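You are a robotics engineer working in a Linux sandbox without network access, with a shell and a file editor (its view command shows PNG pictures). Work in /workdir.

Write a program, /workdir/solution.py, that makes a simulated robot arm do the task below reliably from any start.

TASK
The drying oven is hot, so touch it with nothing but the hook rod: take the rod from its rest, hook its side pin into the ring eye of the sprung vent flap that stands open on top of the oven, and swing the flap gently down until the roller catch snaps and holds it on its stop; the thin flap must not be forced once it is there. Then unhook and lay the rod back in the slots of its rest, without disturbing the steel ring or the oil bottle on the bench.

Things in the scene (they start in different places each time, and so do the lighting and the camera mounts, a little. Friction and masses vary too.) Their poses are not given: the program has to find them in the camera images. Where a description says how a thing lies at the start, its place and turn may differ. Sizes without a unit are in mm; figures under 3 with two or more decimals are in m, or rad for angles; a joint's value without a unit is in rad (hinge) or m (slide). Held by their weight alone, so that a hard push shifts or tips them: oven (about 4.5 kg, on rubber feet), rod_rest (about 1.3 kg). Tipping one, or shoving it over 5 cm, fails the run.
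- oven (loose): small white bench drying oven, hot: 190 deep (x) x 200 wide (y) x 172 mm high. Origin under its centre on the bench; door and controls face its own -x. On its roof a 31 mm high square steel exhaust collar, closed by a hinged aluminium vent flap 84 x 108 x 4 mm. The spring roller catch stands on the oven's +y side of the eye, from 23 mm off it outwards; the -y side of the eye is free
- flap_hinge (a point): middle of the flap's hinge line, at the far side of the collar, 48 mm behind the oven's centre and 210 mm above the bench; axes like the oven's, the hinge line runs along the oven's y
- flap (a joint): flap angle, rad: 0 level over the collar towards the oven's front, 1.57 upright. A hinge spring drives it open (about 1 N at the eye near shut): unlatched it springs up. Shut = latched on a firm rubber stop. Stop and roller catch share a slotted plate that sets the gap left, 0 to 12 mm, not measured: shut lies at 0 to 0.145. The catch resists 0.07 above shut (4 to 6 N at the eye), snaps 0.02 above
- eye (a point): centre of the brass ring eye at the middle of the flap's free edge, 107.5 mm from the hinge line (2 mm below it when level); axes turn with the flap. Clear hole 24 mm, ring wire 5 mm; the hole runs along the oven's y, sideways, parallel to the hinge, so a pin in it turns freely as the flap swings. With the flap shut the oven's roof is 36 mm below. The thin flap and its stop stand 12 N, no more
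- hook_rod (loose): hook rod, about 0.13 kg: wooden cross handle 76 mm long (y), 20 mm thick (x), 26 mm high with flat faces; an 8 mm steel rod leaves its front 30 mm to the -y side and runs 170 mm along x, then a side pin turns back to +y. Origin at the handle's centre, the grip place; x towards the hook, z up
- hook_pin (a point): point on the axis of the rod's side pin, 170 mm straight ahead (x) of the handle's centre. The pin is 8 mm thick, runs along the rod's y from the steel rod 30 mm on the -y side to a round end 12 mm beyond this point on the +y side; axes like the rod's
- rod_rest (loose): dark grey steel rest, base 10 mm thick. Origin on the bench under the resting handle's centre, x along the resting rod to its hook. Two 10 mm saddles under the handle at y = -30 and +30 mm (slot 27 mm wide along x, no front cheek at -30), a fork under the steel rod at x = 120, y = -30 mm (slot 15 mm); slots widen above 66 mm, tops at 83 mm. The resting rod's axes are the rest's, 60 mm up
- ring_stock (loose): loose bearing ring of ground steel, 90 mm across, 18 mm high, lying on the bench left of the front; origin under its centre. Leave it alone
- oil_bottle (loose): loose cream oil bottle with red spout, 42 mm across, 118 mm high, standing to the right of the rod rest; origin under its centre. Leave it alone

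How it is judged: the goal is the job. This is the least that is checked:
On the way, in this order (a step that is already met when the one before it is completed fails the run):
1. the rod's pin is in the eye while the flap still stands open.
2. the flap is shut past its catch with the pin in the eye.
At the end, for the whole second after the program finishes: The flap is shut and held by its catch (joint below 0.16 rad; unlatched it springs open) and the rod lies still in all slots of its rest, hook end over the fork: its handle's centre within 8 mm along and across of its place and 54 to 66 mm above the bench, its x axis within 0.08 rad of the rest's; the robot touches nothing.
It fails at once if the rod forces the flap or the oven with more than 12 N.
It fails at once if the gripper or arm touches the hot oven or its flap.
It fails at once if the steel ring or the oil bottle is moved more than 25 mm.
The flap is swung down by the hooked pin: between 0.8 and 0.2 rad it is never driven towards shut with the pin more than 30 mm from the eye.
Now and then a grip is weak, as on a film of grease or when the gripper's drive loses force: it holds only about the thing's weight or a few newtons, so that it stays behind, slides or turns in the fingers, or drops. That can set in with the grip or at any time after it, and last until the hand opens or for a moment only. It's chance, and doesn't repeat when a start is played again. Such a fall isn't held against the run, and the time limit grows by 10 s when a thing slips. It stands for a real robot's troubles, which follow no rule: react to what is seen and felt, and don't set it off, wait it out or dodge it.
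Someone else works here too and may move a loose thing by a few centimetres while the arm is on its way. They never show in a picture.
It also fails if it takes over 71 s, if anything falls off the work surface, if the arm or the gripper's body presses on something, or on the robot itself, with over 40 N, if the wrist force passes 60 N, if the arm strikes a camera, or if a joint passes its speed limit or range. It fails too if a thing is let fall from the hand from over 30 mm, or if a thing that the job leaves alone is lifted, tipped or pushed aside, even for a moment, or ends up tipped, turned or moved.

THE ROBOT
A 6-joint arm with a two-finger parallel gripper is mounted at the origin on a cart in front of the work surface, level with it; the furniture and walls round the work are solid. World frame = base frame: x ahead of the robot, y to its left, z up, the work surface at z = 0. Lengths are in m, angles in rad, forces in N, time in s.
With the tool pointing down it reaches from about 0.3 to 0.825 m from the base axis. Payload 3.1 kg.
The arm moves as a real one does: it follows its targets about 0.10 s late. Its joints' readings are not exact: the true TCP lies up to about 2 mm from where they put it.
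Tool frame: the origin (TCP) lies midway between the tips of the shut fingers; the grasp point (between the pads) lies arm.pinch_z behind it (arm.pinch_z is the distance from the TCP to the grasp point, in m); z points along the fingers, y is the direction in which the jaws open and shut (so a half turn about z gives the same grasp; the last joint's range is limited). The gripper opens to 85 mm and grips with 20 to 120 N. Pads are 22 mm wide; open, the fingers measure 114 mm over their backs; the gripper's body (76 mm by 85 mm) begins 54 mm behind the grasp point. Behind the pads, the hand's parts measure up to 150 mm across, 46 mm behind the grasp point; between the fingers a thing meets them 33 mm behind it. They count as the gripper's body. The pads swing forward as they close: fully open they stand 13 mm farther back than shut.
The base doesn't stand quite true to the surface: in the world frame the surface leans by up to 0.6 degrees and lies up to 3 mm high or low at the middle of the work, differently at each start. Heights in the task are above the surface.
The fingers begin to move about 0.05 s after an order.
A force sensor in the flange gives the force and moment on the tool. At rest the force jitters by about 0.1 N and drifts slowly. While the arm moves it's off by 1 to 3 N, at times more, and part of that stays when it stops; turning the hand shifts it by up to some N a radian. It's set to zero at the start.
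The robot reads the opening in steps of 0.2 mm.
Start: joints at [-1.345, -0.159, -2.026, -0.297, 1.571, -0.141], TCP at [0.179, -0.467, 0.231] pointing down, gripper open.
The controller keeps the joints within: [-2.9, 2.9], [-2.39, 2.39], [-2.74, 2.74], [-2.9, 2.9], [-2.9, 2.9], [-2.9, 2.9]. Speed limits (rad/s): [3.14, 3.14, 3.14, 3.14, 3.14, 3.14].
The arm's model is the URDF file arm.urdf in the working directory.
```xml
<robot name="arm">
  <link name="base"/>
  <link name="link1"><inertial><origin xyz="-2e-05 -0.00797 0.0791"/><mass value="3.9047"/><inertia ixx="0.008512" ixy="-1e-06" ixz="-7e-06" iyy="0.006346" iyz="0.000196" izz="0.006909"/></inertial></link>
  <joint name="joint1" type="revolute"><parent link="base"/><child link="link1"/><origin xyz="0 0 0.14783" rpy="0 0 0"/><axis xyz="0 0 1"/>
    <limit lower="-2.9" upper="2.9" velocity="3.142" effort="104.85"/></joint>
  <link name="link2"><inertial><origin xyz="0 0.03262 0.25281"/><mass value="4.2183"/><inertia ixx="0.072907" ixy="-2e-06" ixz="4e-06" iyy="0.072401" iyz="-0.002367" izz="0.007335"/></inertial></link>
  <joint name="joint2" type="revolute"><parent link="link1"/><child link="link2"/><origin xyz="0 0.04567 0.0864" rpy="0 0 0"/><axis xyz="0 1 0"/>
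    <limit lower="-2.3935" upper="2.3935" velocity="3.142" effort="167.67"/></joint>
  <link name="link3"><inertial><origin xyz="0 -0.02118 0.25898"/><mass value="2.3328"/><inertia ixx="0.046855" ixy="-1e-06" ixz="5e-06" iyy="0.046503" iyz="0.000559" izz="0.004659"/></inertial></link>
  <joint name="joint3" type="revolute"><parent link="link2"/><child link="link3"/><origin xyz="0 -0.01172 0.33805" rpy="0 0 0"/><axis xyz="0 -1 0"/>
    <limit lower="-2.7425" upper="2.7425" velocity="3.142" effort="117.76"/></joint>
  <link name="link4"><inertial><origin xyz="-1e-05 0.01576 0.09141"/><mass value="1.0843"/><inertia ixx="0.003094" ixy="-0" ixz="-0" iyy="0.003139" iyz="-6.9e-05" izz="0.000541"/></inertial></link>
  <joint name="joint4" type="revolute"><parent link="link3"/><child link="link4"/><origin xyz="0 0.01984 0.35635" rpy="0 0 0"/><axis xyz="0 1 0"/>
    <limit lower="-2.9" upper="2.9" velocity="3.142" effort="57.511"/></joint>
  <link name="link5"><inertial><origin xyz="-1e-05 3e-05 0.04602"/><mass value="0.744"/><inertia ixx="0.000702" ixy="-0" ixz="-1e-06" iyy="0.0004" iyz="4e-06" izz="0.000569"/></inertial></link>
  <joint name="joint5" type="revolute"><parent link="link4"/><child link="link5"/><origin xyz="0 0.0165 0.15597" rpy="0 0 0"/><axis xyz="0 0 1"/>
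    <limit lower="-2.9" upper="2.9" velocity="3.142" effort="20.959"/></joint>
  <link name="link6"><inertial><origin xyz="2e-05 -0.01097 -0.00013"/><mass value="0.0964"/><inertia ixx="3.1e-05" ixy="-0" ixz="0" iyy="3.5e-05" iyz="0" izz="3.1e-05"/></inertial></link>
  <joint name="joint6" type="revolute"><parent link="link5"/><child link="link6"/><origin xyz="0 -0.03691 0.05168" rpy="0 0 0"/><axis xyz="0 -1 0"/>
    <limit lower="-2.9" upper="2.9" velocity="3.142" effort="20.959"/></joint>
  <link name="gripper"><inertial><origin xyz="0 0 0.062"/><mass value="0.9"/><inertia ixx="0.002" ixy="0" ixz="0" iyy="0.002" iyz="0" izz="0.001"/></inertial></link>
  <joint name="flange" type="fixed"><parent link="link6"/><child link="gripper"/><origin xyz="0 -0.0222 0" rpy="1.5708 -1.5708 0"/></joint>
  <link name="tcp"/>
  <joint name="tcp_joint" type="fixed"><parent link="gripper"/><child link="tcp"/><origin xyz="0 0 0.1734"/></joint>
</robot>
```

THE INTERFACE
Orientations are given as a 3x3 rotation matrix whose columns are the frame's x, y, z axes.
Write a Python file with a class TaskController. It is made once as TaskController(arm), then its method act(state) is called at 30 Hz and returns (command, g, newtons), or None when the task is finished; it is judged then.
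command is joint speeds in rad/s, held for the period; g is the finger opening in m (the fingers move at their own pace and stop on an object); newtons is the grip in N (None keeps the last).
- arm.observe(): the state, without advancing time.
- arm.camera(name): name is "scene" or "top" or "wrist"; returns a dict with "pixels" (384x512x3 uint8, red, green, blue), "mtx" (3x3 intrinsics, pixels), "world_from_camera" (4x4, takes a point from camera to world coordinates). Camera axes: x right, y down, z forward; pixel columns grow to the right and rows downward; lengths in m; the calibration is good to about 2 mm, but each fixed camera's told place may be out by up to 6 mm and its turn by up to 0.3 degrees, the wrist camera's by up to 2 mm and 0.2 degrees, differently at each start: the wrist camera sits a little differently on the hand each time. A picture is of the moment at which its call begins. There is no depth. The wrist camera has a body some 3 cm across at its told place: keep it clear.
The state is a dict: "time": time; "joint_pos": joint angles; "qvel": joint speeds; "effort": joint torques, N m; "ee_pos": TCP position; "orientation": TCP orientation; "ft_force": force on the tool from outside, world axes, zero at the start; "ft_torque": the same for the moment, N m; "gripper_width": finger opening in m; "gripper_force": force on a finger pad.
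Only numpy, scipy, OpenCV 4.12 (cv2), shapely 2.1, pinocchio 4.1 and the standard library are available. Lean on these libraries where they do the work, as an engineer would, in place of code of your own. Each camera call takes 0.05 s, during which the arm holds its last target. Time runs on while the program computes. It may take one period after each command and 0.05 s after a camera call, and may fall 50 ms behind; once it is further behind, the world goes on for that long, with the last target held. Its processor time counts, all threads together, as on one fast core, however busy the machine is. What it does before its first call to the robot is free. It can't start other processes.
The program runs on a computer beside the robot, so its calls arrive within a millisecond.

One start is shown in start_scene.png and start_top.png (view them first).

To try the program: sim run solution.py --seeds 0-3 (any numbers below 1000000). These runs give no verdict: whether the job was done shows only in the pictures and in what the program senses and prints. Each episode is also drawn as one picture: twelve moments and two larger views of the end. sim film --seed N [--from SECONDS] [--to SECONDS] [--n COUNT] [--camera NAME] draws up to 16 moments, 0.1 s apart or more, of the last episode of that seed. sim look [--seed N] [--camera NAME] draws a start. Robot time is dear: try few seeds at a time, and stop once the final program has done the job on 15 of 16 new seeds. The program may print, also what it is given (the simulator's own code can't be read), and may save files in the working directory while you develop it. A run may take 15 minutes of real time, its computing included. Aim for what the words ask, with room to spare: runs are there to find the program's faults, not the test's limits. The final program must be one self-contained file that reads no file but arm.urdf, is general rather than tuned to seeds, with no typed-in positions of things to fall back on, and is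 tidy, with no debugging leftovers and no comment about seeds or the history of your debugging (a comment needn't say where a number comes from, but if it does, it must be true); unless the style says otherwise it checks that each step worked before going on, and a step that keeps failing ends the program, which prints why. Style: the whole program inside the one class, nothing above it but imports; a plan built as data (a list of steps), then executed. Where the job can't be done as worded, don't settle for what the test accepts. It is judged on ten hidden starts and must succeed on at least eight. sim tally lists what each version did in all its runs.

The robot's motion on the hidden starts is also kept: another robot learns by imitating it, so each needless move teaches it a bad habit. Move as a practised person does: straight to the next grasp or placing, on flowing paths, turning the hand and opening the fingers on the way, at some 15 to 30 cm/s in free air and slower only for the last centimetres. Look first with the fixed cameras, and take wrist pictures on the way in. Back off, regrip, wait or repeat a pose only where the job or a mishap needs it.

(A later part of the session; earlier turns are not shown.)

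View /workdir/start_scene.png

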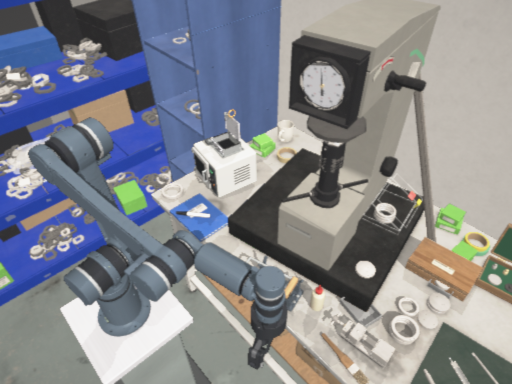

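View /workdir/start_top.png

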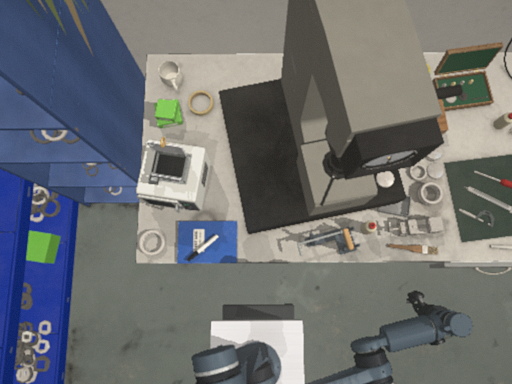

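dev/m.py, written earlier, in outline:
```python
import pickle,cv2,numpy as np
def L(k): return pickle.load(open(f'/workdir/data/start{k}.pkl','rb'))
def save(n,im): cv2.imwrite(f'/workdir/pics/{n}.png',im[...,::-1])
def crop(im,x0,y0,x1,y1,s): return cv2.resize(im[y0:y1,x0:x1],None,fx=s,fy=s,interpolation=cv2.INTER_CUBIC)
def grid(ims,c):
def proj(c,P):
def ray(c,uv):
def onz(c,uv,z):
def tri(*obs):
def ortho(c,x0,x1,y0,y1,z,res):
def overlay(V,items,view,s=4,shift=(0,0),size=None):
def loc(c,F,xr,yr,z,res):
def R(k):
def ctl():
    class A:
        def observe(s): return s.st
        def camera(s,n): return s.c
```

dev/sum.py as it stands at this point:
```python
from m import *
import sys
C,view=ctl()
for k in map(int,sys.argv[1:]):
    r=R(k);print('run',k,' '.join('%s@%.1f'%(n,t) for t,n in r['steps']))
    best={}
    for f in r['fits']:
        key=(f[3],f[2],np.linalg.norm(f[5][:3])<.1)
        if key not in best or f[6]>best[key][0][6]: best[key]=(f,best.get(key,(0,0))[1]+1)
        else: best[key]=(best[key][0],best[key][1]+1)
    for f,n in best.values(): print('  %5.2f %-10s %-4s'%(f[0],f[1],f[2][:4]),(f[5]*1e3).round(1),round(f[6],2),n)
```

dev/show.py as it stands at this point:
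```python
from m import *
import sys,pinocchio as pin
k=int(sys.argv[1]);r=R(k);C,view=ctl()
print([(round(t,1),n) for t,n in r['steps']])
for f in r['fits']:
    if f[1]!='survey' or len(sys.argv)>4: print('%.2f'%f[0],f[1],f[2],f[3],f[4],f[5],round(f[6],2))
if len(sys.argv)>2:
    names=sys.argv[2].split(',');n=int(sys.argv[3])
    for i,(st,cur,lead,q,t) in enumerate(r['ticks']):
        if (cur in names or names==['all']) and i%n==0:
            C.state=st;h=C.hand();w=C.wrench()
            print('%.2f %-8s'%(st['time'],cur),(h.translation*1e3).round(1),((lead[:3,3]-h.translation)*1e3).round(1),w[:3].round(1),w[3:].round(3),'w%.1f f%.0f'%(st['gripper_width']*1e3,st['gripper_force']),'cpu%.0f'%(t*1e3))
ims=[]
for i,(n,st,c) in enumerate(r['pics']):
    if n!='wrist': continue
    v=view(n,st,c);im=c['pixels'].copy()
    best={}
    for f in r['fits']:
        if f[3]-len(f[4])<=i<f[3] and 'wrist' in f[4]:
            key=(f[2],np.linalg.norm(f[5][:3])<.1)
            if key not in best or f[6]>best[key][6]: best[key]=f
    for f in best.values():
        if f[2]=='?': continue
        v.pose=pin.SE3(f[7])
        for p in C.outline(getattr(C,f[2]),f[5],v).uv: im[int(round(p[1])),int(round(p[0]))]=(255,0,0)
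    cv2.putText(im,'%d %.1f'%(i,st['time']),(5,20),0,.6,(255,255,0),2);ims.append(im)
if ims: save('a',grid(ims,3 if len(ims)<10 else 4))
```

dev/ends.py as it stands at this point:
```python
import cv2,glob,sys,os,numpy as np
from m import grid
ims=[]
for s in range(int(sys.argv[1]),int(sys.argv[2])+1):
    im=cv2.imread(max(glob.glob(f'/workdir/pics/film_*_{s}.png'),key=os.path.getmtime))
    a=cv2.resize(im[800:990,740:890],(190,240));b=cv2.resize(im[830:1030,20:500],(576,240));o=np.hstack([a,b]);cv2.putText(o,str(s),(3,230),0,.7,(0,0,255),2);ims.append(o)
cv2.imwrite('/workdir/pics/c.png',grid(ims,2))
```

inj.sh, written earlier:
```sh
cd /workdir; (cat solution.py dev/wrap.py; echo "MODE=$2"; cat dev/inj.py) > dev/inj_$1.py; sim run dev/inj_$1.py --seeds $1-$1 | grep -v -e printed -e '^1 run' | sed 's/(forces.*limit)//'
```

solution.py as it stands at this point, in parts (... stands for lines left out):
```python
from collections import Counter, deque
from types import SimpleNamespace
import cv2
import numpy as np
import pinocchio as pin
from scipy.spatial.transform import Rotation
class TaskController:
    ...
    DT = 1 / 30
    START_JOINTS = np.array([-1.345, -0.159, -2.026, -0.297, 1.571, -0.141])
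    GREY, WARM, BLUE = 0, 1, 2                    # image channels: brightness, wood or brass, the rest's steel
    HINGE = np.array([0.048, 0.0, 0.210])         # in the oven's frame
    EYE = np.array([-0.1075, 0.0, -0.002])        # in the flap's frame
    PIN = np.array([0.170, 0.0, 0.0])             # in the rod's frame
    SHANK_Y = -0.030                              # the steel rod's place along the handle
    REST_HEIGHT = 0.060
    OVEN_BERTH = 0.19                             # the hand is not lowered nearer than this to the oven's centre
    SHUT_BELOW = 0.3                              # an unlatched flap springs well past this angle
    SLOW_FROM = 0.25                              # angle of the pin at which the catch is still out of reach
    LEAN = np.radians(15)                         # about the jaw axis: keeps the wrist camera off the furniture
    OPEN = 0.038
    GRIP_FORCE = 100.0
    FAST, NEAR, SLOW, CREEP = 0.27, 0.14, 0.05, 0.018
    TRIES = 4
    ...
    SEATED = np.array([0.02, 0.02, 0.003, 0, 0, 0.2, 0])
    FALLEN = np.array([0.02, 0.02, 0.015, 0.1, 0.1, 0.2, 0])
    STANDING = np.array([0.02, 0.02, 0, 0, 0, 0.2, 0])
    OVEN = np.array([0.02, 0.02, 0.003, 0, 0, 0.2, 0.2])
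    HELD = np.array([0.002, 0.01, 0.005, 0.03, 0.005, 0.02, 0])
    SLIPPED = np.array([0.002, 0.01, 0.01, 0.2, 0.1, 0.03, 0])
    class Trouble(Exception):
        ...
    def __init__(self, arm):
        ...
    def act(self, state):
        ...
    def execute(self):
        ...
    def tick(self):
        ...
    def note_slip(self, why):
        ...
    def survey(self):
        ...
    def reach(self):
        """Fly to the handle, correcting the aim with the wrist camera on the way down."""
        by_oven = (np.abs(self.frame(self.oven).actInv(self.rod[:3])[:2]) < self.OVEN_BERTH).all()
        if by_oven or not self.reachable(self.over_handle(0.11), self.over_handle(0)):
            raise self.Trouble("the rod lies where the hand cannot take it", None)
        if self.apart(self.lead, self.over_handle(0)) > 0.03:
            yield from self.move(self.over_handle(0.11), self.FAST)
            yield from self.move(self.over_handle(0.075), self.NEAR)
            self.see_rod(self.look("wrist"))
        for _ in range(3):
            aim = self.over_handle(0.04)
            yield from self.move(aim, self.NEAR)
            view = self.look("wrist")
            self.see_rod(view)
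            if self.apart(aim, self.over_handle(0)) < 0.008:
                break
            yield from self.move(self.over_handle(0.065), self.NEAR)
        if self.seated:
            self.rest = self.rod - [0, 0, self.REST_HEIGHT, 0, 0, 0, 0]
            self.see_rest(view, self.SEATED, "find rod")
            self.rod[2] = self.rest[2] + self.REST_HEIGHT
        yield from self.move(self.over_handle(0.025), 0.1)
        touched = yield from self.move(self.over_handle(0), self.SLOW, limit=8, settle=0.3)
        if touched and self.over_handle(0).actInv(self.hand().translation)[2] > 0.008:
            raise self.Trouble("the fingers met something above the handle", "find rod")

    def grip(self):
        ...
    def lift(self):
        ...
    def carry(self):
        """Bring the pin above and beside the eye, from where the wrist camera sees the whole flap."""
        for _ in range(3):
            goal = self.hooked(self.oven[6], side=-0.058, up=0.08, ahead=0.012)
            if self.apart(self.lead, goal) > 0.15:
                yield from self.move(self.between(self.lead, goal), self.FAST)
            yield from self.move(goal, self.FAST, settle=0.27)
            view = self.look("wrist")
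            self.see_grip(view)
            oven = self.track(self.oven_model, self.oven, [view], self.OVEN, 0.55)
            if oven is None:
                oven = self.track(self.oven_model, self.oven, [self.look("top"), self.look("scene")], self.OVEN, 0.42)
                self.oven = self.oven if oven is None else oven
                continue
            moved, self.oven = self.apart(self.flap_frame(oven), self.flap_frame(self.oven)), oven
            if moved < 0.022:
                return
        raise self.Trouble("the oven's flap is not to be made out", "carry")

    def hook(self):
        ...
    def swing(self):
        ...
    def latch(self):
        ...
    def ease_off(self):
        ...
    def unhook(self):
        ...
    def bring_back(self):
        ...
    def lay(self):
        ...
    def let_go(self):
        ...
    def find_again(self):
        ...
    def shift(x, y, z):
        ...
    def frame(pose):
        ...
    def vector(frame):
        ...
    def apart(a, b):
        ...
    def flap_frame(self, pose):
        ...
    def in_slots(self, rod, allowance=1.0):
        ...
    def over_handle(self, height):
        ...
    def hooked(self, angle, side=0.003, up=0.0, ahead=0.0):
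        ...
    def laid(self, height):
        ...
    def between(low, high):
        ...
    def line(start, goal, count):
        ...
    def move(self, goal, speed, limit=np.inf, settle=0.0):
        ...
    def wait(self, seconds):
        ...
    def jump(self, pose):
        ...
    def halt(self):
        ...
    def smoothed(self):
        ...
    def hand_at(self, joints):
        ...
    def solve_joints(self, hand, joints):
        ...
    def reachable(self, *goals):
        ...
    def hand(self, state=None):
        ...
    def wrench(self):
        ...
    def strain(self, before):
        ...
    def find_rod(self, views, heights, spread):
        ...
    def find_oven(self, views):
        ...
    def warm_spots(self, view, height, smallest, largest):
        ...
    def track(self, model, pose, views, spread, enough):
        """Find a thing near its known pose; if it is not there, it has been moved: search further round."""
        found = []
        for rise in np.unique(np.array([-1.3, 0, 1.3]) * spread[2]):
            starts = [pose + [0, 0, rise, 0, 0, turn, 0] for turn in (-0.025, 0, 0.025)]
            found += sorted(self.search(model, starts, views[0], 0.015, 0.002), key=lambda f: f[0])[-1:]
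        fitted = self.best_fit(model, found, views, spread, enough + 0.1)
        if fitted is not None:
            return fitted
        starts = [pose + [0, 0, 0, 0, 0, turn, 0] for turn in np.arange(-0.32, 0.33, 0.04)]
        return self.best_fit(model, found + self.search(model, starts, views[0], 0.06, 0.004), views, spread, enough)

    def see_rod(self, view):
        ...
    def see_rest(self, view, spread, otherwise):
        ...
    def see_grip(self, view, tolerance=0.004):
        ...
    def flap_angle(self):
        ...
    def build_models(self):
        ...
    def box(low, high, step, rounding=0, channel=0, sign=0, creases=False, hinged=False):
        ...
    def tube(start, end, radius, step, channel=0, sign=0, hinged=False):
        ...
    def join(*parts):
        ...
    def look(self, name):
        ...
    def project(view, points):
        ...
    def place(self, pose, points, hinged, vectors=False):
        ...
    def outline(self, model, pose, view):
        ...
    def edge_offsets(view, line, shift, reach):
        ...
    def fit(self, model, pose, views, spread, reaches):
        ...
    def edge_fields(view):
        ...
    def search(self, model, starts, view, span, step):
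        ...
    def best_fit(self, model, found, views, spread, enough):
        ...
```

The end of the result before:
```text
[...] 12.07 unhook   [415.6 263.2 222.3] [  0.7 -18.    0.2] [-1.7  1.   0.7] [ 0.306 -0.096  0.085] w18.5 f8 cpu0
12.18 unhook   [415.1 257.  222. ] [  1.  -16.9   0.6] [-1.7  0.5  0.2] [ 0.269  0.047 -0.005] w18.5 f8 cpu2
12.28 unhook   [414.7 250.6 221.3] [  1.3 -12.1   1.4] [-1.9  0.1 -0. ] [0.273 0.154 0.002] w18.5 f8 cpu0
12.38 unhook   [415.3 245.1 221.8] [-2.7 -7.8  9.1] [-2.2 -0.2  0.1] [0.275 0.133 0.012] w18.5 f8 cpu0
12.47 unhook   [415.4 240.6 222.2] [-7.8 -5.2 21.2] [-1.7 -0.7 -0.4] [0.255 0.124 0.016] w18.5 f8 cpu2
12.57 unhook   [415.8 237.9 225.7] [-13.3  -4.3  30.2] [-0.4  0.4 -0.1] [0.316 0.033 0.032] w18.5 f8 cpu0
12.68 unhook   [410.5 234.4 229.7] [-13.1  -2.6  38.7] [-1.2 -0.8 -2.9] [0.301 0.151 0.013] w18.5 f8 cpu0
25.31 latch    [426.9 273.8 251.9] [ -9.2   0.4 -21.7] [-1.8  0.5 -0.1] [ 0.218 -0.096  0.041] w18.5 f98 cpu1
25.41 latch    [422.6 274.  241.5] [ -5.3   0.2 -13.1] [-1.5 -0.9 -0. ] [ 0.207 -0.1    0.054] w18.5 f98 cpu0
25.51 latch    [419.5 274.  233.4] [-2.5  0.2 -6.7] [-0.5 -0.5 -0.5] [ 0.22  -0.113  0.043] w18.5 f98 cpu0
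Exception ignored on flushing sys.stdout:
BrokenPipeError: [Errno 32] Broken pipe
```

```bash
cd /workdir/dev && cat > t18.py <<'E'
from m import *
import time
C,view=ctl()
ims=[]
for k,idx in ((33,14),(34,None),(30,None),(31,None)):
    r=R(k)
    fs=[f for f in r['fits'] if f[2]=='oven_model' and f[4]==['wrist']]
    first=max([f for f in fs if f[3]==fs[0][3]],key=lambda f:f[6]); last=max([f for f in fs if f[3]==fs[-1][3]],key=lambda f:f[6])
    v=view(*r['pics'][last[3]-1]); 
    for name,sp,p in (('free',C.OVEN,np.r_[first[5][:6],round(last[5][6],1)]),('zfix',C.OVEN*[1,1,0,1,1,1,1],np.r_[first[5][:6],round(last[5][6],1)]),('angle',C.OVEN*[.05,.05,0,1,1,0,1],np.r_[first[5][:6],round(last[5][6],1)])):
        q=C.fit(C.oven_model,p,[v],sp,(12,8,4,3,2,2))
        print(k,name,q[0]*1e3,round(q[1],2),C.flap_frame(q[0]).act(C.EYE)*1e3)
    print(k,'was',last[5]*1e3,last[6],C.flap_frame(last[5]).act(C.EYE)*1e3,'first',first[5]*1e3)
    ims.append(overlay(C,[(C.oven_model,last[5]),(C.oven_model,q[0])],v,size=(700,520)))
save('a',grid(ims,2))
r=R(34)
vs=[view(*p) for p in r['pics'][-2:]]; print([v.name for v in vs])
c=[C.project(v,np.array([.425,-.19,.03])).astype(int) for v in vs]
save('b',np.hstack([crop(v.pixels,u[0]-50,u[1]-40,u[0]+50,u[1]+40,7) for v,u in zip(vs,c)]))
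E
python3 t18.py
```

View /workdir/pics/a.png

View /workdir/pics/b.png

```text
33 free [647.2531 258.6392   1.6704   0.       0.     -47.232  853.7936] 0.39 [623.1312 259.7794 291.3874]
33 zfix [647.0935 258.9363   1.8508   0.       0.     -50.1271 875.2177] 0.28 [624.6971 260.06   293.095 ]
33 angle [646.9895 258.016    1.8508   0.       0.     -37.5404 865.4825] 0.28 [623.7937 258.8872 292.4056]
33 was [644.1951 259.1851  -2.4956   0.       0.     -50.7684 864.9284] 0.6288566492921371 [620.9683 260.3653 288.0198] first [ 646.1322  258.2657    1.8508    0.        0.      -37.5404 1669.7721]
34 free [622.6945 268.1362   5.3507   0.       0.      48.3507 830.9415] 0.44 [596.7733 266.8819 293.3982]
34 zfix [625.0715 269.4687   2.0693   0.       0.      64.6776 850.7052] 0.37 [600.7278 267.892  291.563 ]
34 angle [623.9872 268.7889   2.0693   0.       0.      40.0799 856.3372] 0.39 [600.0606 267.8294 291.9695]
34 was [617.6525 268.2798   2.4073   0.       0.      49.672  865.4435] 0.6262762999897092 [594.4659 267.1271 292.9593] first [ 623.2838  269.2855    2.0693    0.        0.       40.0799 1547.5898]
30 free [ 628.7314  284.3722   -1.421     0.        0.     -218.9001  791.2995] 0.53 [600.4365 290.6668 283.6344]
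30 zfix [ 627.8306  284.2896   -0.5414    0.        0.     -216.7792  791.1756] 0.53 [599.5134 290.5262 284.5045]
30 angle [ 626.3786  283.7061   -0.5414    0.        0.     -231.3891  803.8057] 0.54 [599.084  290.137  285.4709]
30 was [ 629.9403  282.8354    0.4755    0.        0.     -241.8348  777.1067] 0.5588747405946635 [600.7705 290.0305 284.4307] first [ 625.6721  284.9738   -0.5414    0.        0.     -231.3891 1646.7353]
31 free [ 629.2567  282.989     3.1827    0.        0.     -110.3128  799.3227] 0.76 [601.0472 286.1136 288.8534]
31 zfix [ 630.7945  283.4227    1.454     0.        0.     -115.4243  797.7397] 0.77 [602.4825 286.7052 287.0036]
31 angle [ 630.1435  283.3737    1.454     0.        0.     -103.2814  804.3414] 0.72 [602.2915 286.2605 287.507 ]
31 was [ 629.6805  283.1121    2.6796    0.        0.     -110.9646  798.5146] 0.8074557095485296 [601.4124 286.2618 288.2885] first [ 629.2042  283.3161    1.454     0.        0.     -103.2814 1579.596 ]
['top', 'scene']
```

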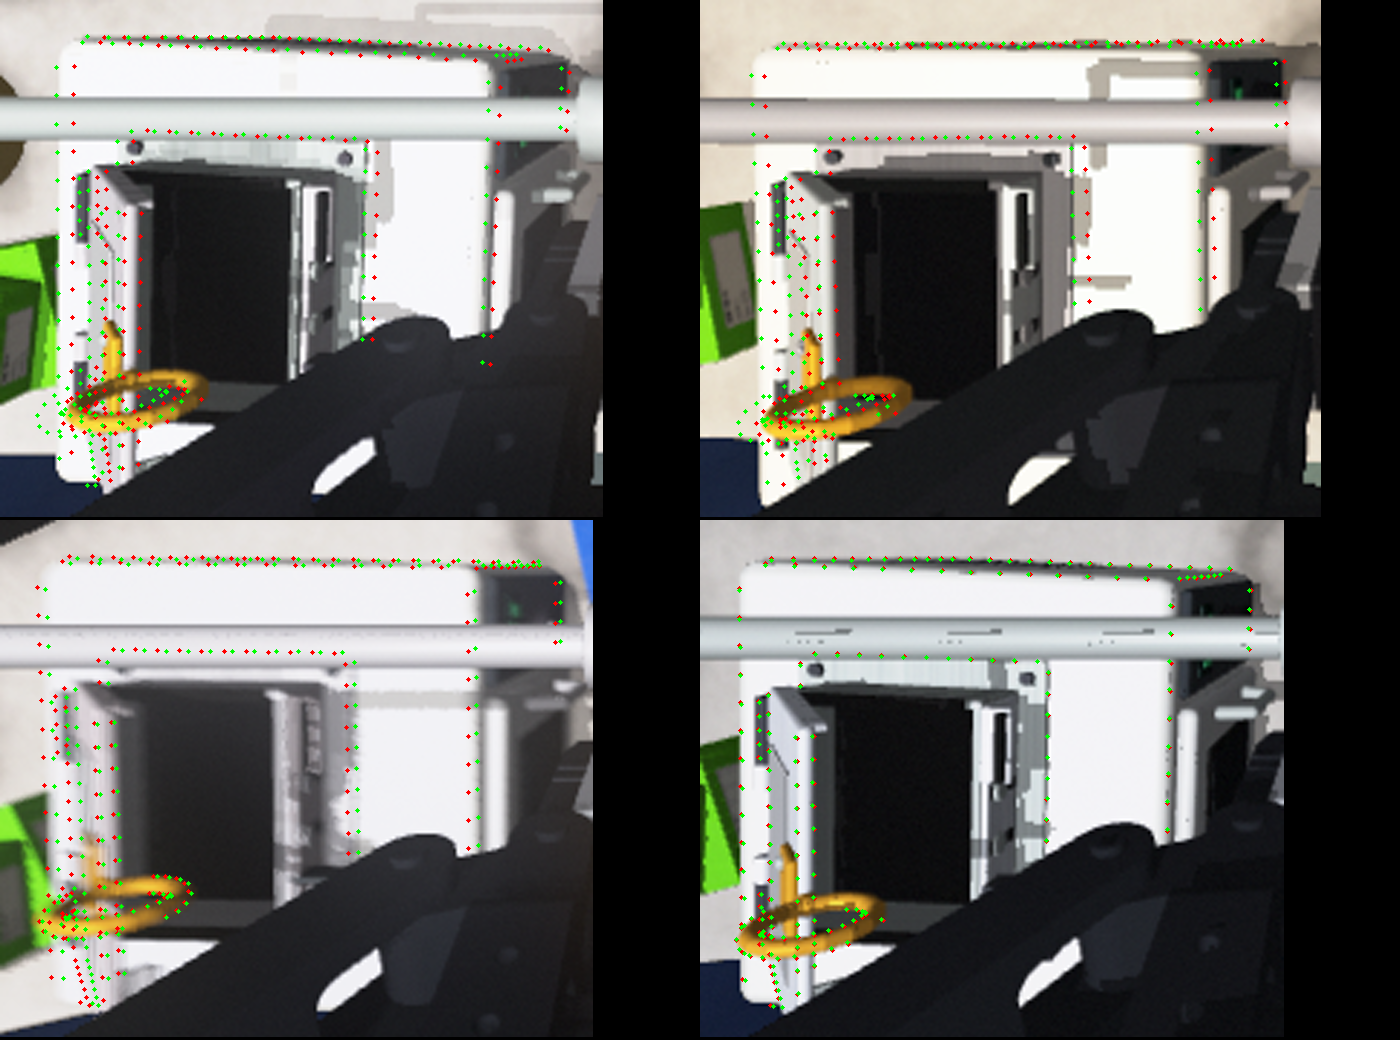

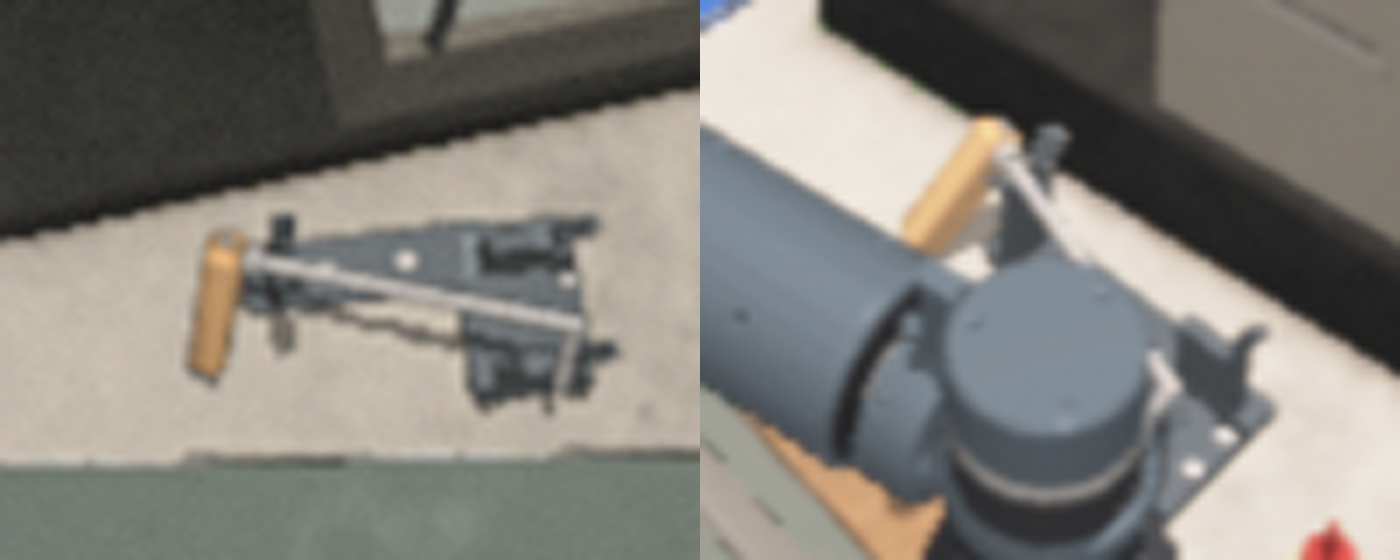

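```bash
cd /workdir && python3 - <<'E'
s=open('solution.py').read()
def rep(a,b):
    global s
    assert s.count(a)==1,a
    s=s.replace(a,b)
rep('''            starts = [pose + [0, 0, rise, 0, 0, turn, 0] for turn in (-0.025, 0, 0.025)]
''','''            starts = [pose + [0, 0, rise, 0, 0, turn, tilt] for turn in (-0.025, 0, 0.025)
                      for tilt in np.unique(np.array([-0.35, 0, 0.35]) * spread[6])]
''')
open('solution.py','w').write(s)
E
cd dev; cat > t19.py <<'E'
from m import *
import time
C,view=ctl()
ims=[]
for k in range(14,35):
    r=R(k)
    fs=[f for f in r['fits'] if f[2]=='oven_model' and f[4]==['wrist']]
    sv=[f for f in r['fits'] if f[2]=='oven_model' and f[1]=='survey'][-3:]
    first=max([f for f in fs if f[3]==fs[0][3]],key=lambda f:f[6]); last=max([f for f in fs if f[3]==fs[-1][3]],key=lambda f:f[6])
    if r['pics'][last[3]-1][0]!='wrist': continue
    starts=[max(sv,key=lambda f:f[6])[5]] if first is last else [np.r_[first[5][:6],a] for a in (.67,.77,.87,.97)]
    for p in starts:
        v=view(*r['pics'][last[3]-1]); t=time.process_time()
        q=C.track(C.oven_model,p,[v],C.OVEN,.55); t=time.process_time()-t
        if q is None: print(k,p[6],None); continue
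        print(k,round(p[6],2),((q-first[5])*1e3).round(1)[[0,1,2,5]],q[6].round(3),'q %.2f was %.2f t %.3f'%(C.fit(C.oven_model,q,[v],C.OVEN,(2,))[1],last[6],t),((C.flap_frame(q).act(C.EYE)-C.flap_frame(last[5]).act(C.EYE))*1e3).round(1))
E
python3 t19.py
```

```text
Traceback (most recent call last):
  File "/workdir/dev/t19.py", line 9, in <module>
    first=max([f for f in fs if f[3]==fs[0][3]],key=lambda f:f[6]); last=max([f for f in fs if f[3]==fs[-1][3]],key=lambda f:f[6])
ValueError: max() iterable argument is empty
```

```bash
cd /workdir/dev; sed -i "s/^    sv=/    if not fs: print(k,'no log'); continue\n    sv=/" t19.py; python3 t19.py
```

```text
14 no log
15 1.5993133087192275 None
16 1.75 [-1.3 -0.   1.2 -2.4] 1.805 q 0.62 was 0.73 t 0.533 [-0.3 -0.3  0.9]
17 1.72 [-0.9 -0.   0.4 -0.3] 1.734 q 0.71 was 0.82 t 0.167 [-0.  -0.1  0.3]
18 1.59 [ 0.1  0.1 -0.2  0.6] 1.604 q 0.76 was 0.84 t 0.243 [ 0.2  0.1 -0.2]
19 1.61 [-0.3 -0.2  1.1 -5.3] 1.608 q 0.63 was 0.75 t 0.245 [-0.6 -0.4  1.1]
20 1.75 [ 0.9  0.5 -0.1 -6.1] 1.779 q 0.65 was 0.71 t 0.622 [0.1 0.1 0. ]
21 1.61 [-3.1 -0.   0.6 -0.6] 1.617 q 0.74 was 0.79 t 0.166 [ 0.  -0.1  0.5]
22 1.53 [-0.   0.   0.  -0.5] 1.543 q 0.75 was 0.83 t 0.185 [-0.  0.  0.]
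23 1.63 [ 0.1 -0.   0.6 -4.6] 1.612 q 0.70 was 0.77 t 0.235 [-0.5 -0.3  0.6]
24 1.52 [-0.2 -0.2  0.3  0.2] 1.54 q 0.83 was 0.84 t 0.174 [-0.3 -0.1  0.3]
25 1.7 [ 0.1 -0.6  1.2 -4.2] 1.712 q 0.71 was 0.73 t 0.236 [-1.  -0.9  1.3]
26 1.48 [ 0.1 -0.  -0.1  0.8] 1.487 q 0.78 was 0.84 t 0.251 [ 0.1  0.  -0.1]
27 1.62 [-0.1  0.  -0.2  0.3] 1.63 q 0.74 was 0.84 t 0.242 [ 0.1  0.1 -0.2]
28 1.64 [-0.1 -0.   0.2 -0.7] 1.651 q 0.67 was 0.76 t 0.230 [-0.1 -0.   0.1]
29 1.47 [-0.1  0.  -0.1  0.3] 1.475 q 0.79 was 0.84 t 0.228 [ 0.   0.  -0.1]
30 0.67 None
30 0.77 None
30 0.87 None
30 0.97 None
31 0.67 [  5.3  -0.1   2.4 -15.6] 0.755 q 0.60 was 0.81 t 0.547 [ 1.7  0.7 -2.2]
31 0.77 [ 0.3 -0.2  1.4 -8.2] 0.8 q 0.76 was 0.81 t 0.194 [-0.1 -0.   0.3]
31 0.87 [ 0.4 -0.2  1.3 -8.2] 0.799 q 0.77 was 0.81 t 0.198 [-0.1 -0.   0.1]
31 0.97 [-11.1  -1.3   1.2  20.1] 0.894 q 0.58 was 0.81 t 0.595 [-4.2 -2.5  6.9]
32 0.67 None
32 0.77 None
32 0.87 None
32 0.97 [ 2.  -0.3 -0.1  5.3] 1.055 q 0.70 was 0.80 t 0.169 [-0.6 -0.1  0.3]
33 0.67 [  4.3   0.4   3.3 -10. ] 0.766 q 0.61 was 0.63 t 0.465 [-1.3 -0.2  0.2]
33 0.77 [  1.1   0.5   0.  -12. ] 0.81 q 0.73 was 0.63 t 0.176 [-1.2 -0.2  0.4]
33 0.87 [  1.1   0.5   0.  -12.2] 0.81 q 0.74 was 0.63 t 0.161 [-1.2 -0.2  0.4]
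33 0.97 None
34 0.67 [  4.1   0.3   3.9 -11.3] 0.764 q 0.57 was 0.63 t 0.539 [ 1.9  1.5 -4. ]
34 0.77 [ 0.4  0.   1.3 -8.6] 0.813 q 0.69 was 0.63 t 0.211 [ 1.9  1.3 -2.9]
34 0.87 [ 0.1 -0.2  1.9 -7.7] 0.812 q 0.70 was 0.63 t 0.214 [ 1.5  1.1 -2.3]
34 0.97 [-7.5 -0.5 -4.2 -2.3] 0.903 q 0.61 was 0.63 t 0.614 [ 1.2  0.9 -1.9]
```

```bash
cd /workdir/dev; cat > t20.py <<'E'
from m import *
C,view=ctl()
ims=[]
for k in (30,33,34):
    r=R(k)
    fs=[f for f in r['fits'] if f[2]=='oven_model' and f[4]==['wrist']]
    first=max([f for f in fs if f[3]==fs[0][3]],key=lambda f:f[6]); last=max([f for f in fs if f[3]==fs[-1][3]],key=lambda f:f[6])
    print(k,[(round(f[0],1),f[3],round(f[6],2)) for f in fs])
    for a in (.67,.77,.87):
        v=view(*r['pics'][last[3]-1]); C.in_hand=np.zeros(7); C.see_grip(v)
        q=C.track(C.oven_model,np.r_[first[5][:6],a],[v],C.OVEN,.55)
        if q is None: print(k,a,None); continue
        print(k,a,((q-first[5])*1e3).round(1)[[0,1,2,5]],q[6].round(3),'q %.2f'%(C.fit(C.oven_model,q,[v],C.OVEN,(2,))[1]))
E
python3 t20.py
```

```text
30 [(7.8, 6, np.float64(0.35)), (7.8, 6, np.float64(0.17)), (7.8, 6, np.float64(0.16)), (7.8, 6, np.float64(0.5)), (7.8, 6, np.float64(0.53)), (7.8, 6, np.float64(0.51)), (8.6, 9, np.float64(0.74)), (8.6, 9, np.float64(0.73)), (8.6, 9, np.float64(0.72)), (14.8, 13, np.float64(0.56)), (14.8, 13, np.float64(0.53)), (14.8, 13, np.float64(0.56)), (14.8, 13, np.float64(0.56)), (14.8, 13, np.float64(0.53)), (14.8, 13, np.float64(0.56))]
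30 0.67 None
30 0.77 [ 3.7 -0.6 -1.1 10.6] 0.789 q 0.57
30 0.87 [ 1.4 -1.5 -1.1 -9.8] 0.812 q 0.58
33 [(7.0, 6, np.float64(0.86)), (7.0, 6, np.float64(0.86)), (7.0, 6, np.float64(0.84)), (22.7, 14, np.float64(0.63)), (22.7, 14, np.float64(0.61)), (22.7, 14, np.float64(0.53)), (22.7, 14, np.float64(0.63)), (22.7, 14, np.float64(0.61)), (22.7, 14, np.float64(0.62))]
33 0.67 [  4.5   0.5   3.  -11.7] 0.767 q 0.63
33 0.77 [  1.2   0.5  -0.  -12.3] 0.81 q 0.74
33 0.87 [  1.2   0.5   0.  -12.2] 0.81 q 0.76
34 [(6.8, 6, np.float64(0.86)), (6.8, 6, np.float64(0.87)), (6.8, 6, np.float64(0.85)), (14.8, 12, np.float64(0.62)), (14.8, 12, np.float64(0.63)), (14.8, 12, np.float64(0.58)), (14.8, 12, np.float64(0.62)), (14.8, 12, np.float64(0.63)), (14.8, 12, np.float64(0.58))]
34 0.67 None
34 0.77 [ 0.1 -0.   1.9 -7. ] 0.812 q 0.69
34 0.87 [ 0.1 -0.   1.9 -7.1] 0.812 q 0.71
```

```bash
cd /workdir && python3 - <<'E'
s=open('solution.py').read()
def rep(a,b):
    global s
    assert s.count(a)==1,a
    s=s.replace(a,b)
rep('''        for _ in range(3):
            goal = self.hooked(self.oven[6], side=-0.058''','''        for enough in (0.55, 0.5, 0.45):
            goal = self.hooked(self.oven[6], side=-0.058''')
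rep("[view], self.OVEN, 0.55)","[view], self.OVEN, enough)")
open('solution.py','w').write(s)
E
python3 -m pyflakes solution.py 2>&1 | head; bash dev/inj.sh 18 "[('weak','latch',1.55)]"; cd dev; python3 sum.py 35 | grep -e run -e oven; python3 show.py 35 "latch,ease off,unhook" 3 | grep -E "^[0-9. ]+ (latch|ease off|unhook) +\[" | sed -n 12,30p
```

```text
seed 18: ran (24.02 s, 0.46 s of it while the program computed)
  peaks : {'wrist_N': 4.7, 'joint_speed': 0.57}
    /workdir/data/run35.pkl
    4.1 s, 'lift': the grip has gone weak; going on with 'bring back'.
    Done: the flap is latched and the rod lies in its rest.
seed 18 drawn, picture: /workdir/pics/film_55_18.png
run 35 survey@0.0 reach@0.0 grip@3.5 lift@3.8 bring back@4.1 lay@4.1 let go@5.6 reach@6.5 grip@7.8 lift@8.2 carry@8.9 hook@11.4 swing@13.1 latch@14.5 ease off@16.2 unhook@16.4 bring back@17.6 lay@20.1 let go@21.7
   0.00 survey     oven [ 606.4  324.3    1.8    0.     0.   -22.6 1748.5] 0.64 6
  11.41 carry      oven [ 605.1  320.9    2.     0.     0.     4.3 1759. ] 0.72 3
15.66 latch    [376.6 322.6 220. ] [-0.1  0.1 -2. ] [ 0.9 -0.2 -1. ] [ 0.247 -0.174  0.009] w18.5 f98 cpu0
15.76 latch    [376.4 322.6 218.1] [-0.1  0.1 -1.9] [ 1.2 -0.3 -0.8] [ 0.256 -0.174  0.008] w18.5 f98 cpu2
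15.86 latch    [376.5 322.7 216.5] [-0.3  0.1 -1.9] [0.1 0.  1.2] [ 0.186 -0.327 -0.031] w18.5 f98 cpu0
15.96 latch    [376.9 322.5 215.6] [-0.9  0.3 -1.8] [0.1 0.2 2.5] [ 0.19  -0.441  0.02 ] w18.5 f98 cpu0
16.06 latch    [377.2 322.  214.8] [-1.3  0.7 -1.9] [1.3 0.3 2.9] [ 0.115 -0.754  0.035] w18.5 f98 cpu0
16.16 latch    [377.1 322.3 214.1] [-0.9  0.4 -2. ] [ 1.7 -0.4  3.4] [ 0.048 -0.839  0.006] w18.5 f8 cpu0
16.26 ease off [375.2 322.8 211. ] [ 1.1 -0.   0.8] [ 1.9 -1.4 -1.3] [ 0.132 -0.116 -0.006] w18.5 f8 cpu0
16.36 unhook   [374.9 323.5 210.6] [ 1.4 -0.8  3.8] [ 0.7 -0.1 -0.3] [ 0.25  -0.195 -0.026] w18.5 f8 cpu2
16.46 unhook   [375.  323.5 210.6] [ 1.3 -0.7  3.8] [ 0.8 -0.3 -0.5] [ 0.213 -0.24   0.   ] w18.5 f8 cpu0
16.61 unhook   [375.2 323.1 210.6] [ 1.1 -5.5  3.8] [ 0.3 -0.5 -1.7] [ 0.242 -0.088 -0.004] w18.5 f8 cpu1
16.71 unhook   [375.4 322.9 210.6] [  1.  -10.4   3.7] [ 0.6 -0.6 -1.4] [ 0.263 -0.042 -0.013] w18.5 f8 cpu0
16.81 unhook   [375.1 322.1 211. ] [  1.3 -14.7   3.2] [ 0.5 -0.4 -3.3] [ 0.304  0.07  -0.019] w18.5 f8 cpu1
16.91 unhook   [375.6 318.9 213.2] [  0.8 -16.7   0.9] [ 0.2  0.3 -2.3] [ 0.284  0.045 -0.004] w18.5 f8 cpu0
17.01 unhook   [375.4 313.  213.1] [  1.1 -15.8   1. ] [ 0.3  0.4 -1.5] [ 0.28   0.041 -0.006] w18.5 f8 cpu0
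17.11 unhook   [375.3 306.9 213. ] [  1.3 -14.9   1. ] [ 1.4  0.2 -1.5] [ 0.287  0.032 -0.012] w18.5 f8 cpu2
17.21 unhook   [375.6 301.4 213.2] [ 1.  -9.4  0.9] [ 0.4  0.  -1.9] [ 0.277  0.049 -0.003] w18.5 f8 cpu0
17.31 unhook   [376.  296.5 213.5] [-4.5 -6.5 13. ] [-0.  -0.3 -2.1] [0.259 0.049 0.01 ] w18.5 f8 cpu0
17.41 unhook   [376.2 292.8 214.2] [-9.6 -4.8 24.8] [ 0.9 -0.2 -2.8] [ 0.271  0.071 -0.021] w18.5 f8 cpu2
17.51 unhook   [375.  291.  218.7] [-13.4  -5.1  32.8] [ 1.5  0.9 -1.7] [ 0.284  0.022 -0.007] w18.5 f8 cpu0
```

```bash
cd /workdir && sim run solution.py --seeds 200-215 | grep -v -e drawn -e printed | sed 's/(forces.*limit)//'; cd dev; python3 ends.py 200 215; cd ..; sim tally | tail -2
```

View /workdir/pics/c.png

```text
seed 200: ran (19.61 s, 0.28 s of it while the program computed)
  peaks : {'wrist_N': 3.95, 'joint_speed': 0.57}
    Done: the flap is latched and the rod lies in its rest.
seed 201: ran (19.75 s, 0.32 s of it while the program computed)
  peaks : {'wrist_N': 3.68, 'joint_speed': 0.53}
    Done: the flap is latched and the rod lies in its rest.
seed 202: ran (19.47 s, 0.47 s of it while the program computed)
  peaks : {'wrist_N': 3.9, 'joint_speed': 0.53}
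    Done: the flap is latched and the rod lies in its rest.
seed 203: ran (19.6 s, 0.3 s of it while the program computed)
  peaks : {'wrist_N': 3.93, 'joint_speed': 0.54}
    Done: the flap is latched and the rod lies in its rest.
seed 204: ran (20.02 s, 0.33 s of it while the program computed)
  peaks : {'wrist_N': 3.93, 'joint_speed': 0.53}
    Done: the flap is latched and the rod lies in its rest.
seed 205: ran (19.64 s, 0.28 s of it while the program computed)
  peaks : {'wrist_N': 4.28, 'joint_speed': 0.53}
    Done: the flap is latched and the rod lies in its rest.
seed 206: ran (20.31 s, 0.28 s of it while the program computed)
  peaks : {'wrist_N': 5.42, 'joint_speed': 0.52}
    Done: the flap is latched and the rod lies in its rest.
seed 207: ran (19.36 s, 0.29 s of it while the program computed)
  peaks : {'wrist_N': 3.59, 'joint_speed': 0.52}
    Done: the flap is latched and the rod lies in its rest.
seed 208: ran (18.69 s, 0.36 s of it while the program computed)
  peaks : {'wrist_N': 3.87, 'joint_speed': 0.53}
    Done: the flap is latched and the rod lies in its rest.
seed 209: ran (23.35 s, 0.35 s of it while the program computed)
  peaks : {'wrist_N': 3.57, 'joint_speed': 0.52}
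    3.9 s, 'lift': the grip has gone weak; going on with 'bring back'.
    Done: the flap is latched and the rod lies in its rest.
seed 210: ran (24.11 s, 0.44 s of it while the program computed)
  peaks : {'wrist_N': 3.75, 'joint_speed': 0.55}
    4.1 s, 'lift': the grip has gone weak; going on with 'bring back'.
    Done: the flap is latched and the rod lies in its rest.
seed 211: ran (19.44 s, 0.78 s of it while the program computed)
  peaks : {'wrist_N': 3.89, 'joint_speed': 0.53}
    Done: the flap is latched and the rod lies in its rest.
seed 212: ran (19.2 s, 0.23 s of it while the program computed)
  peaks : {'wrist_N': 3.87, 'joint_speed': 0.55}
    Done: the flap is latched and the rod lies in its rest.
seed 213: ran (19.53 s, 0.4 s of it while the program computed)
  peaks : {'wrist_N': 3.67, 'joint_speed': 0.54}
    Done: the flap is latched and the rod lies in its rest.
seed 214: ran (18.76 s, 0.23 s of it while the program computed)
  peaks : {'wrist_N': 4.06, 'joint_speed': 0.55}
    Done: the flap is latched and the rod lies in its rest.
seed 215: ran (19.56 s, 0.23 s of it while the program computed)
  peaks : {'wrist_N': 5.78, 'joint_speed': 0.53}
    Done: the flap is latched and the rod lies in its rest.
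16 run
version 13, dev/inj_18.py: 1 runs, on seeds 18; peak wrist force 5 N, highest fall 0 mm, largest shift of a thing to be left alone 0 mm
version 14, solution.py as it stands: 16 runs, on seeds 200-215; peak wrist force 6 N, highest fall 0 mm, largest shift of a thing to be left alone 0 mm
```

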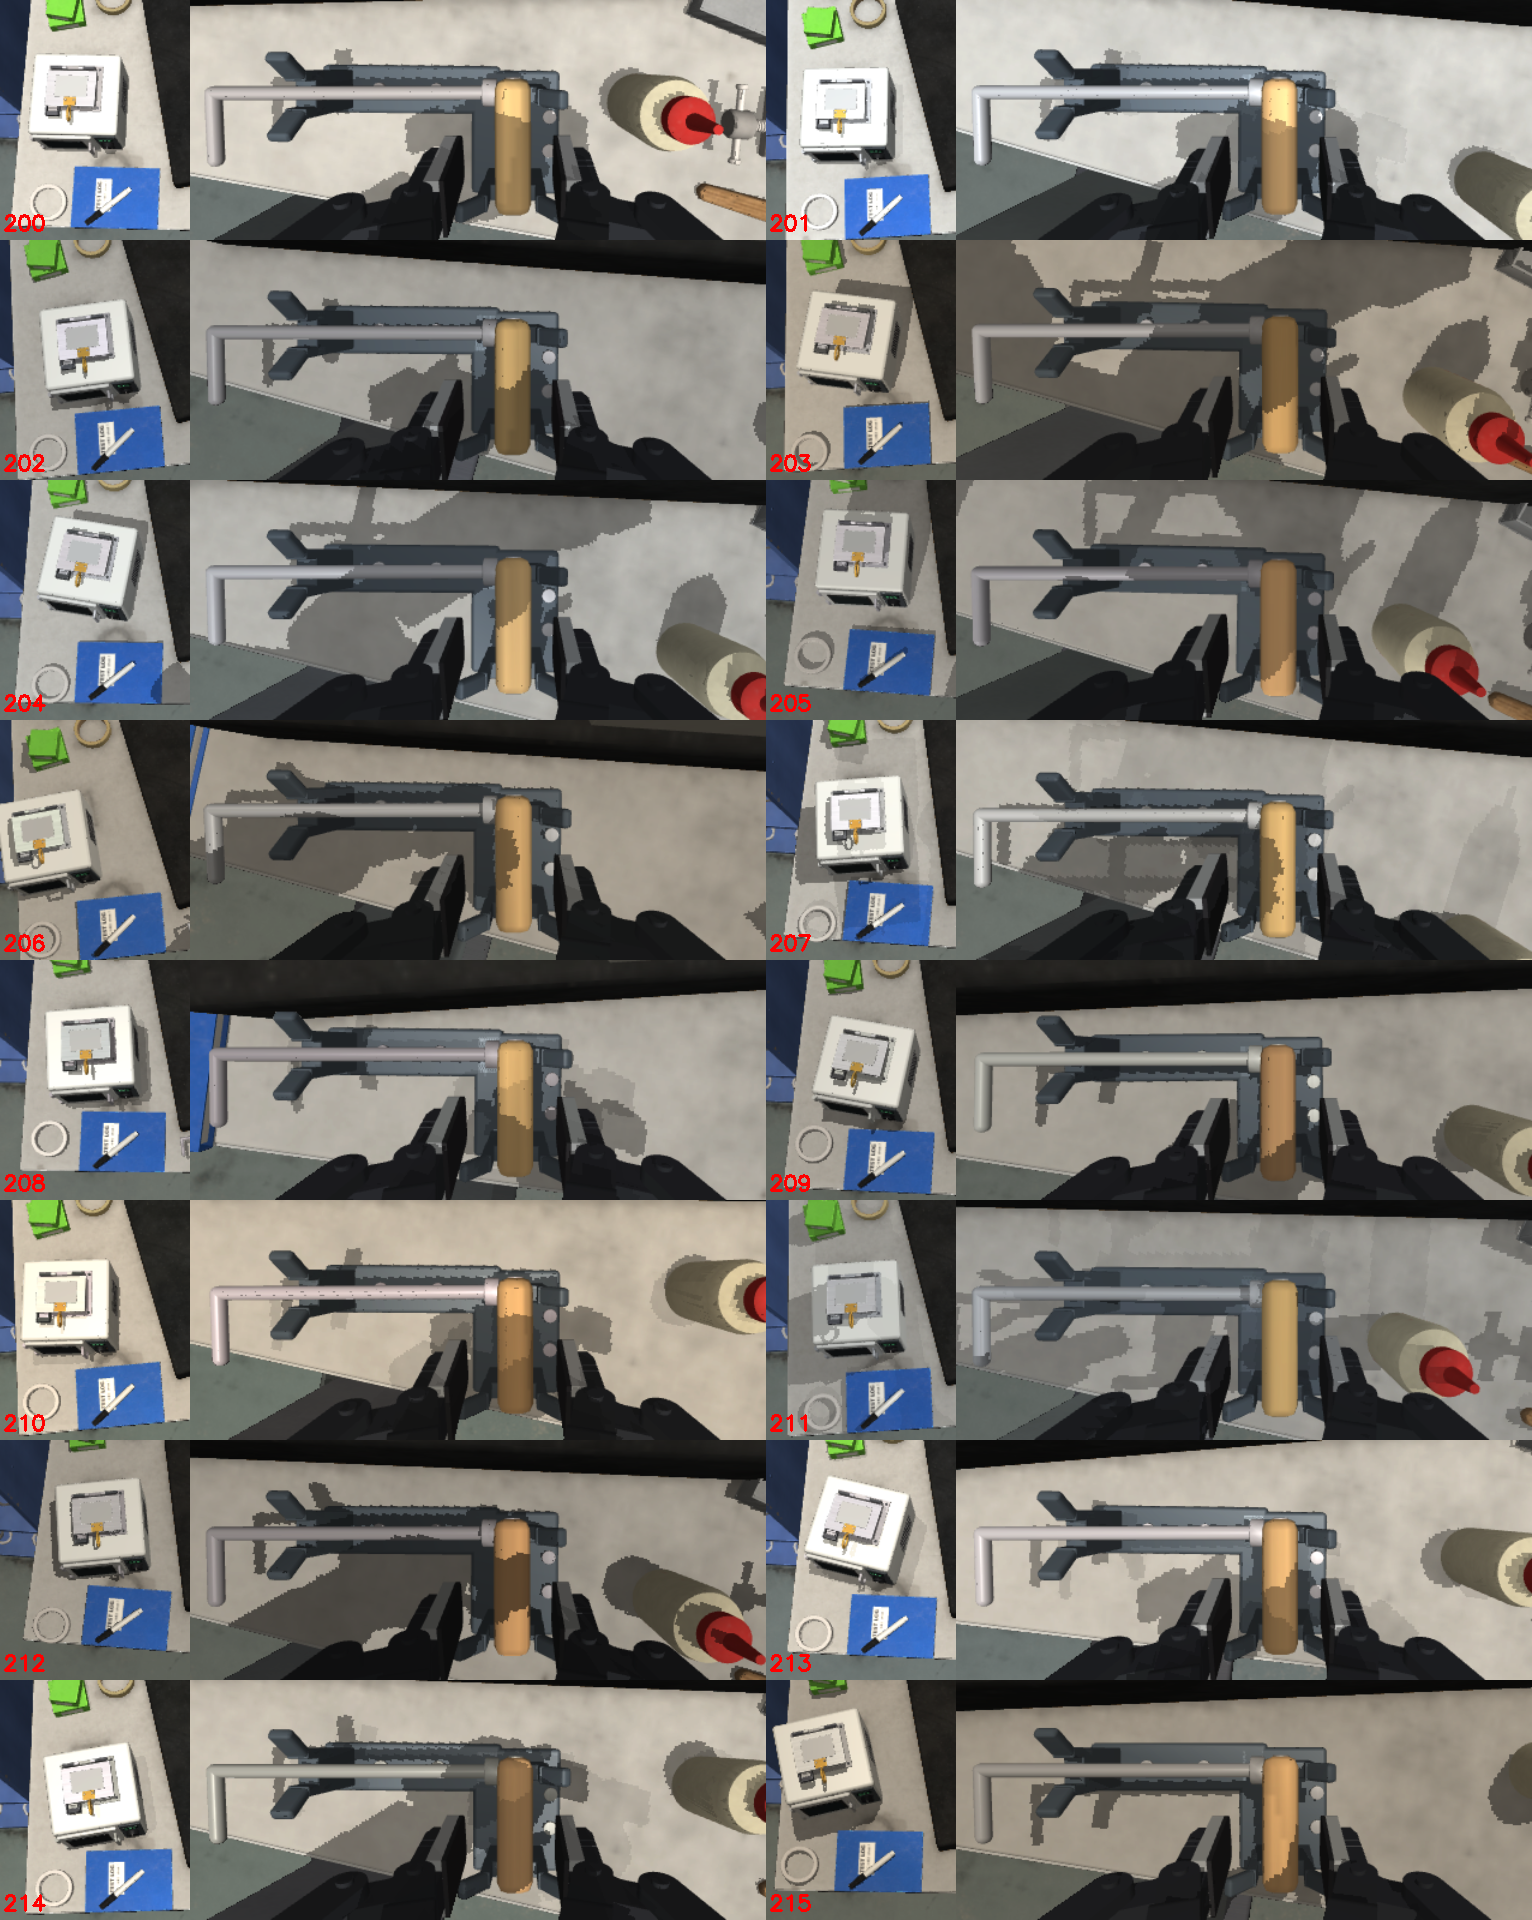

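```bash
cd /workdir && sim tally | cut -c1-150; grep -n -i -E "seed|debug|todo|open\(" solution.py; grep -n "print(" solution.py
```

```text
versions 1-2: 17 runs
version 3, dev/survey.py: 1 runs, on seeds 0; peak wrist force 3 N, highest fall 0 mm, largest shift of a thing to be left alone 0 mm
version 4, dev/logged.py: 1 runs, on seeds 0; peak wrist force 12 N, highest fall 2 mm, largest shift of a thing to be left alone 0 mm
version 5, dev/logged.py: 6 runs, on seeds 1-6; peak wrist force 48 N, highest fall 0 mm, largest shift of a thing to be left alone 0 mm
version 6, dev/logged.py: 8 runs, on seeds 2-9; peak wrist force 4 N, highest fall 0 mm, largest shift of a thing to be left alone 0 mm
version 7, dev/logged.py: 16 runs, on seeds 100-115; peak wrist force 5 N, highest fall 0 mm, largest shift of a thing to be left alone 0 mm
version 8, dev/inj_15.py: 1 runs, on seeds 15; peak wrist force 4 N, highest fall 0 mm, largest shift of a thing to be left alone 0 mm
version 9, dev/inj_12.py: 1 runs, on seeds 12; peak wrist force 5 N, highest fall 0 mm, largest shift of a thing to be left alone 0 mm
version 10, dev/inj_13.py: 1 runs, on seeds 13; peak wrist force 13 N, highest fall 1 mm, largest shift of a thing to be left alone 0 mm
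version 11, dev/inj_16.py: 1 runs, on seeds 16; peak wrist force 4 N, highest fall 0 mm, largest shift of a thing to be left alone 0 mm
version 12, dev/inj_17.py: 1 runs, on seeds 17; peak wrist force 4 N, highest fall 120 mm, largest shift of a thing to be left alone 0 mm
version 13, dev/inj_18.py: 1 runs, on seeds 18; peak wrist force 5 N, highest fall 0 mm, largest shift of a thing to be left alone 0 mm
version 14, solution.py as it stands: 16 runs, on seeds 200-215; peak wrist force 6 N, highest fall 0 mm, largest shift of a thing to be left alone 0 
116:                    print(f"Giving up at '{name}': {why}.")
120:                print(f"{self.state['time']:.1f} s, '{name}': {why}; going on with '{resume}'.")
122:        print("Done: the flap is latched and the rod lies in its rest.")
```

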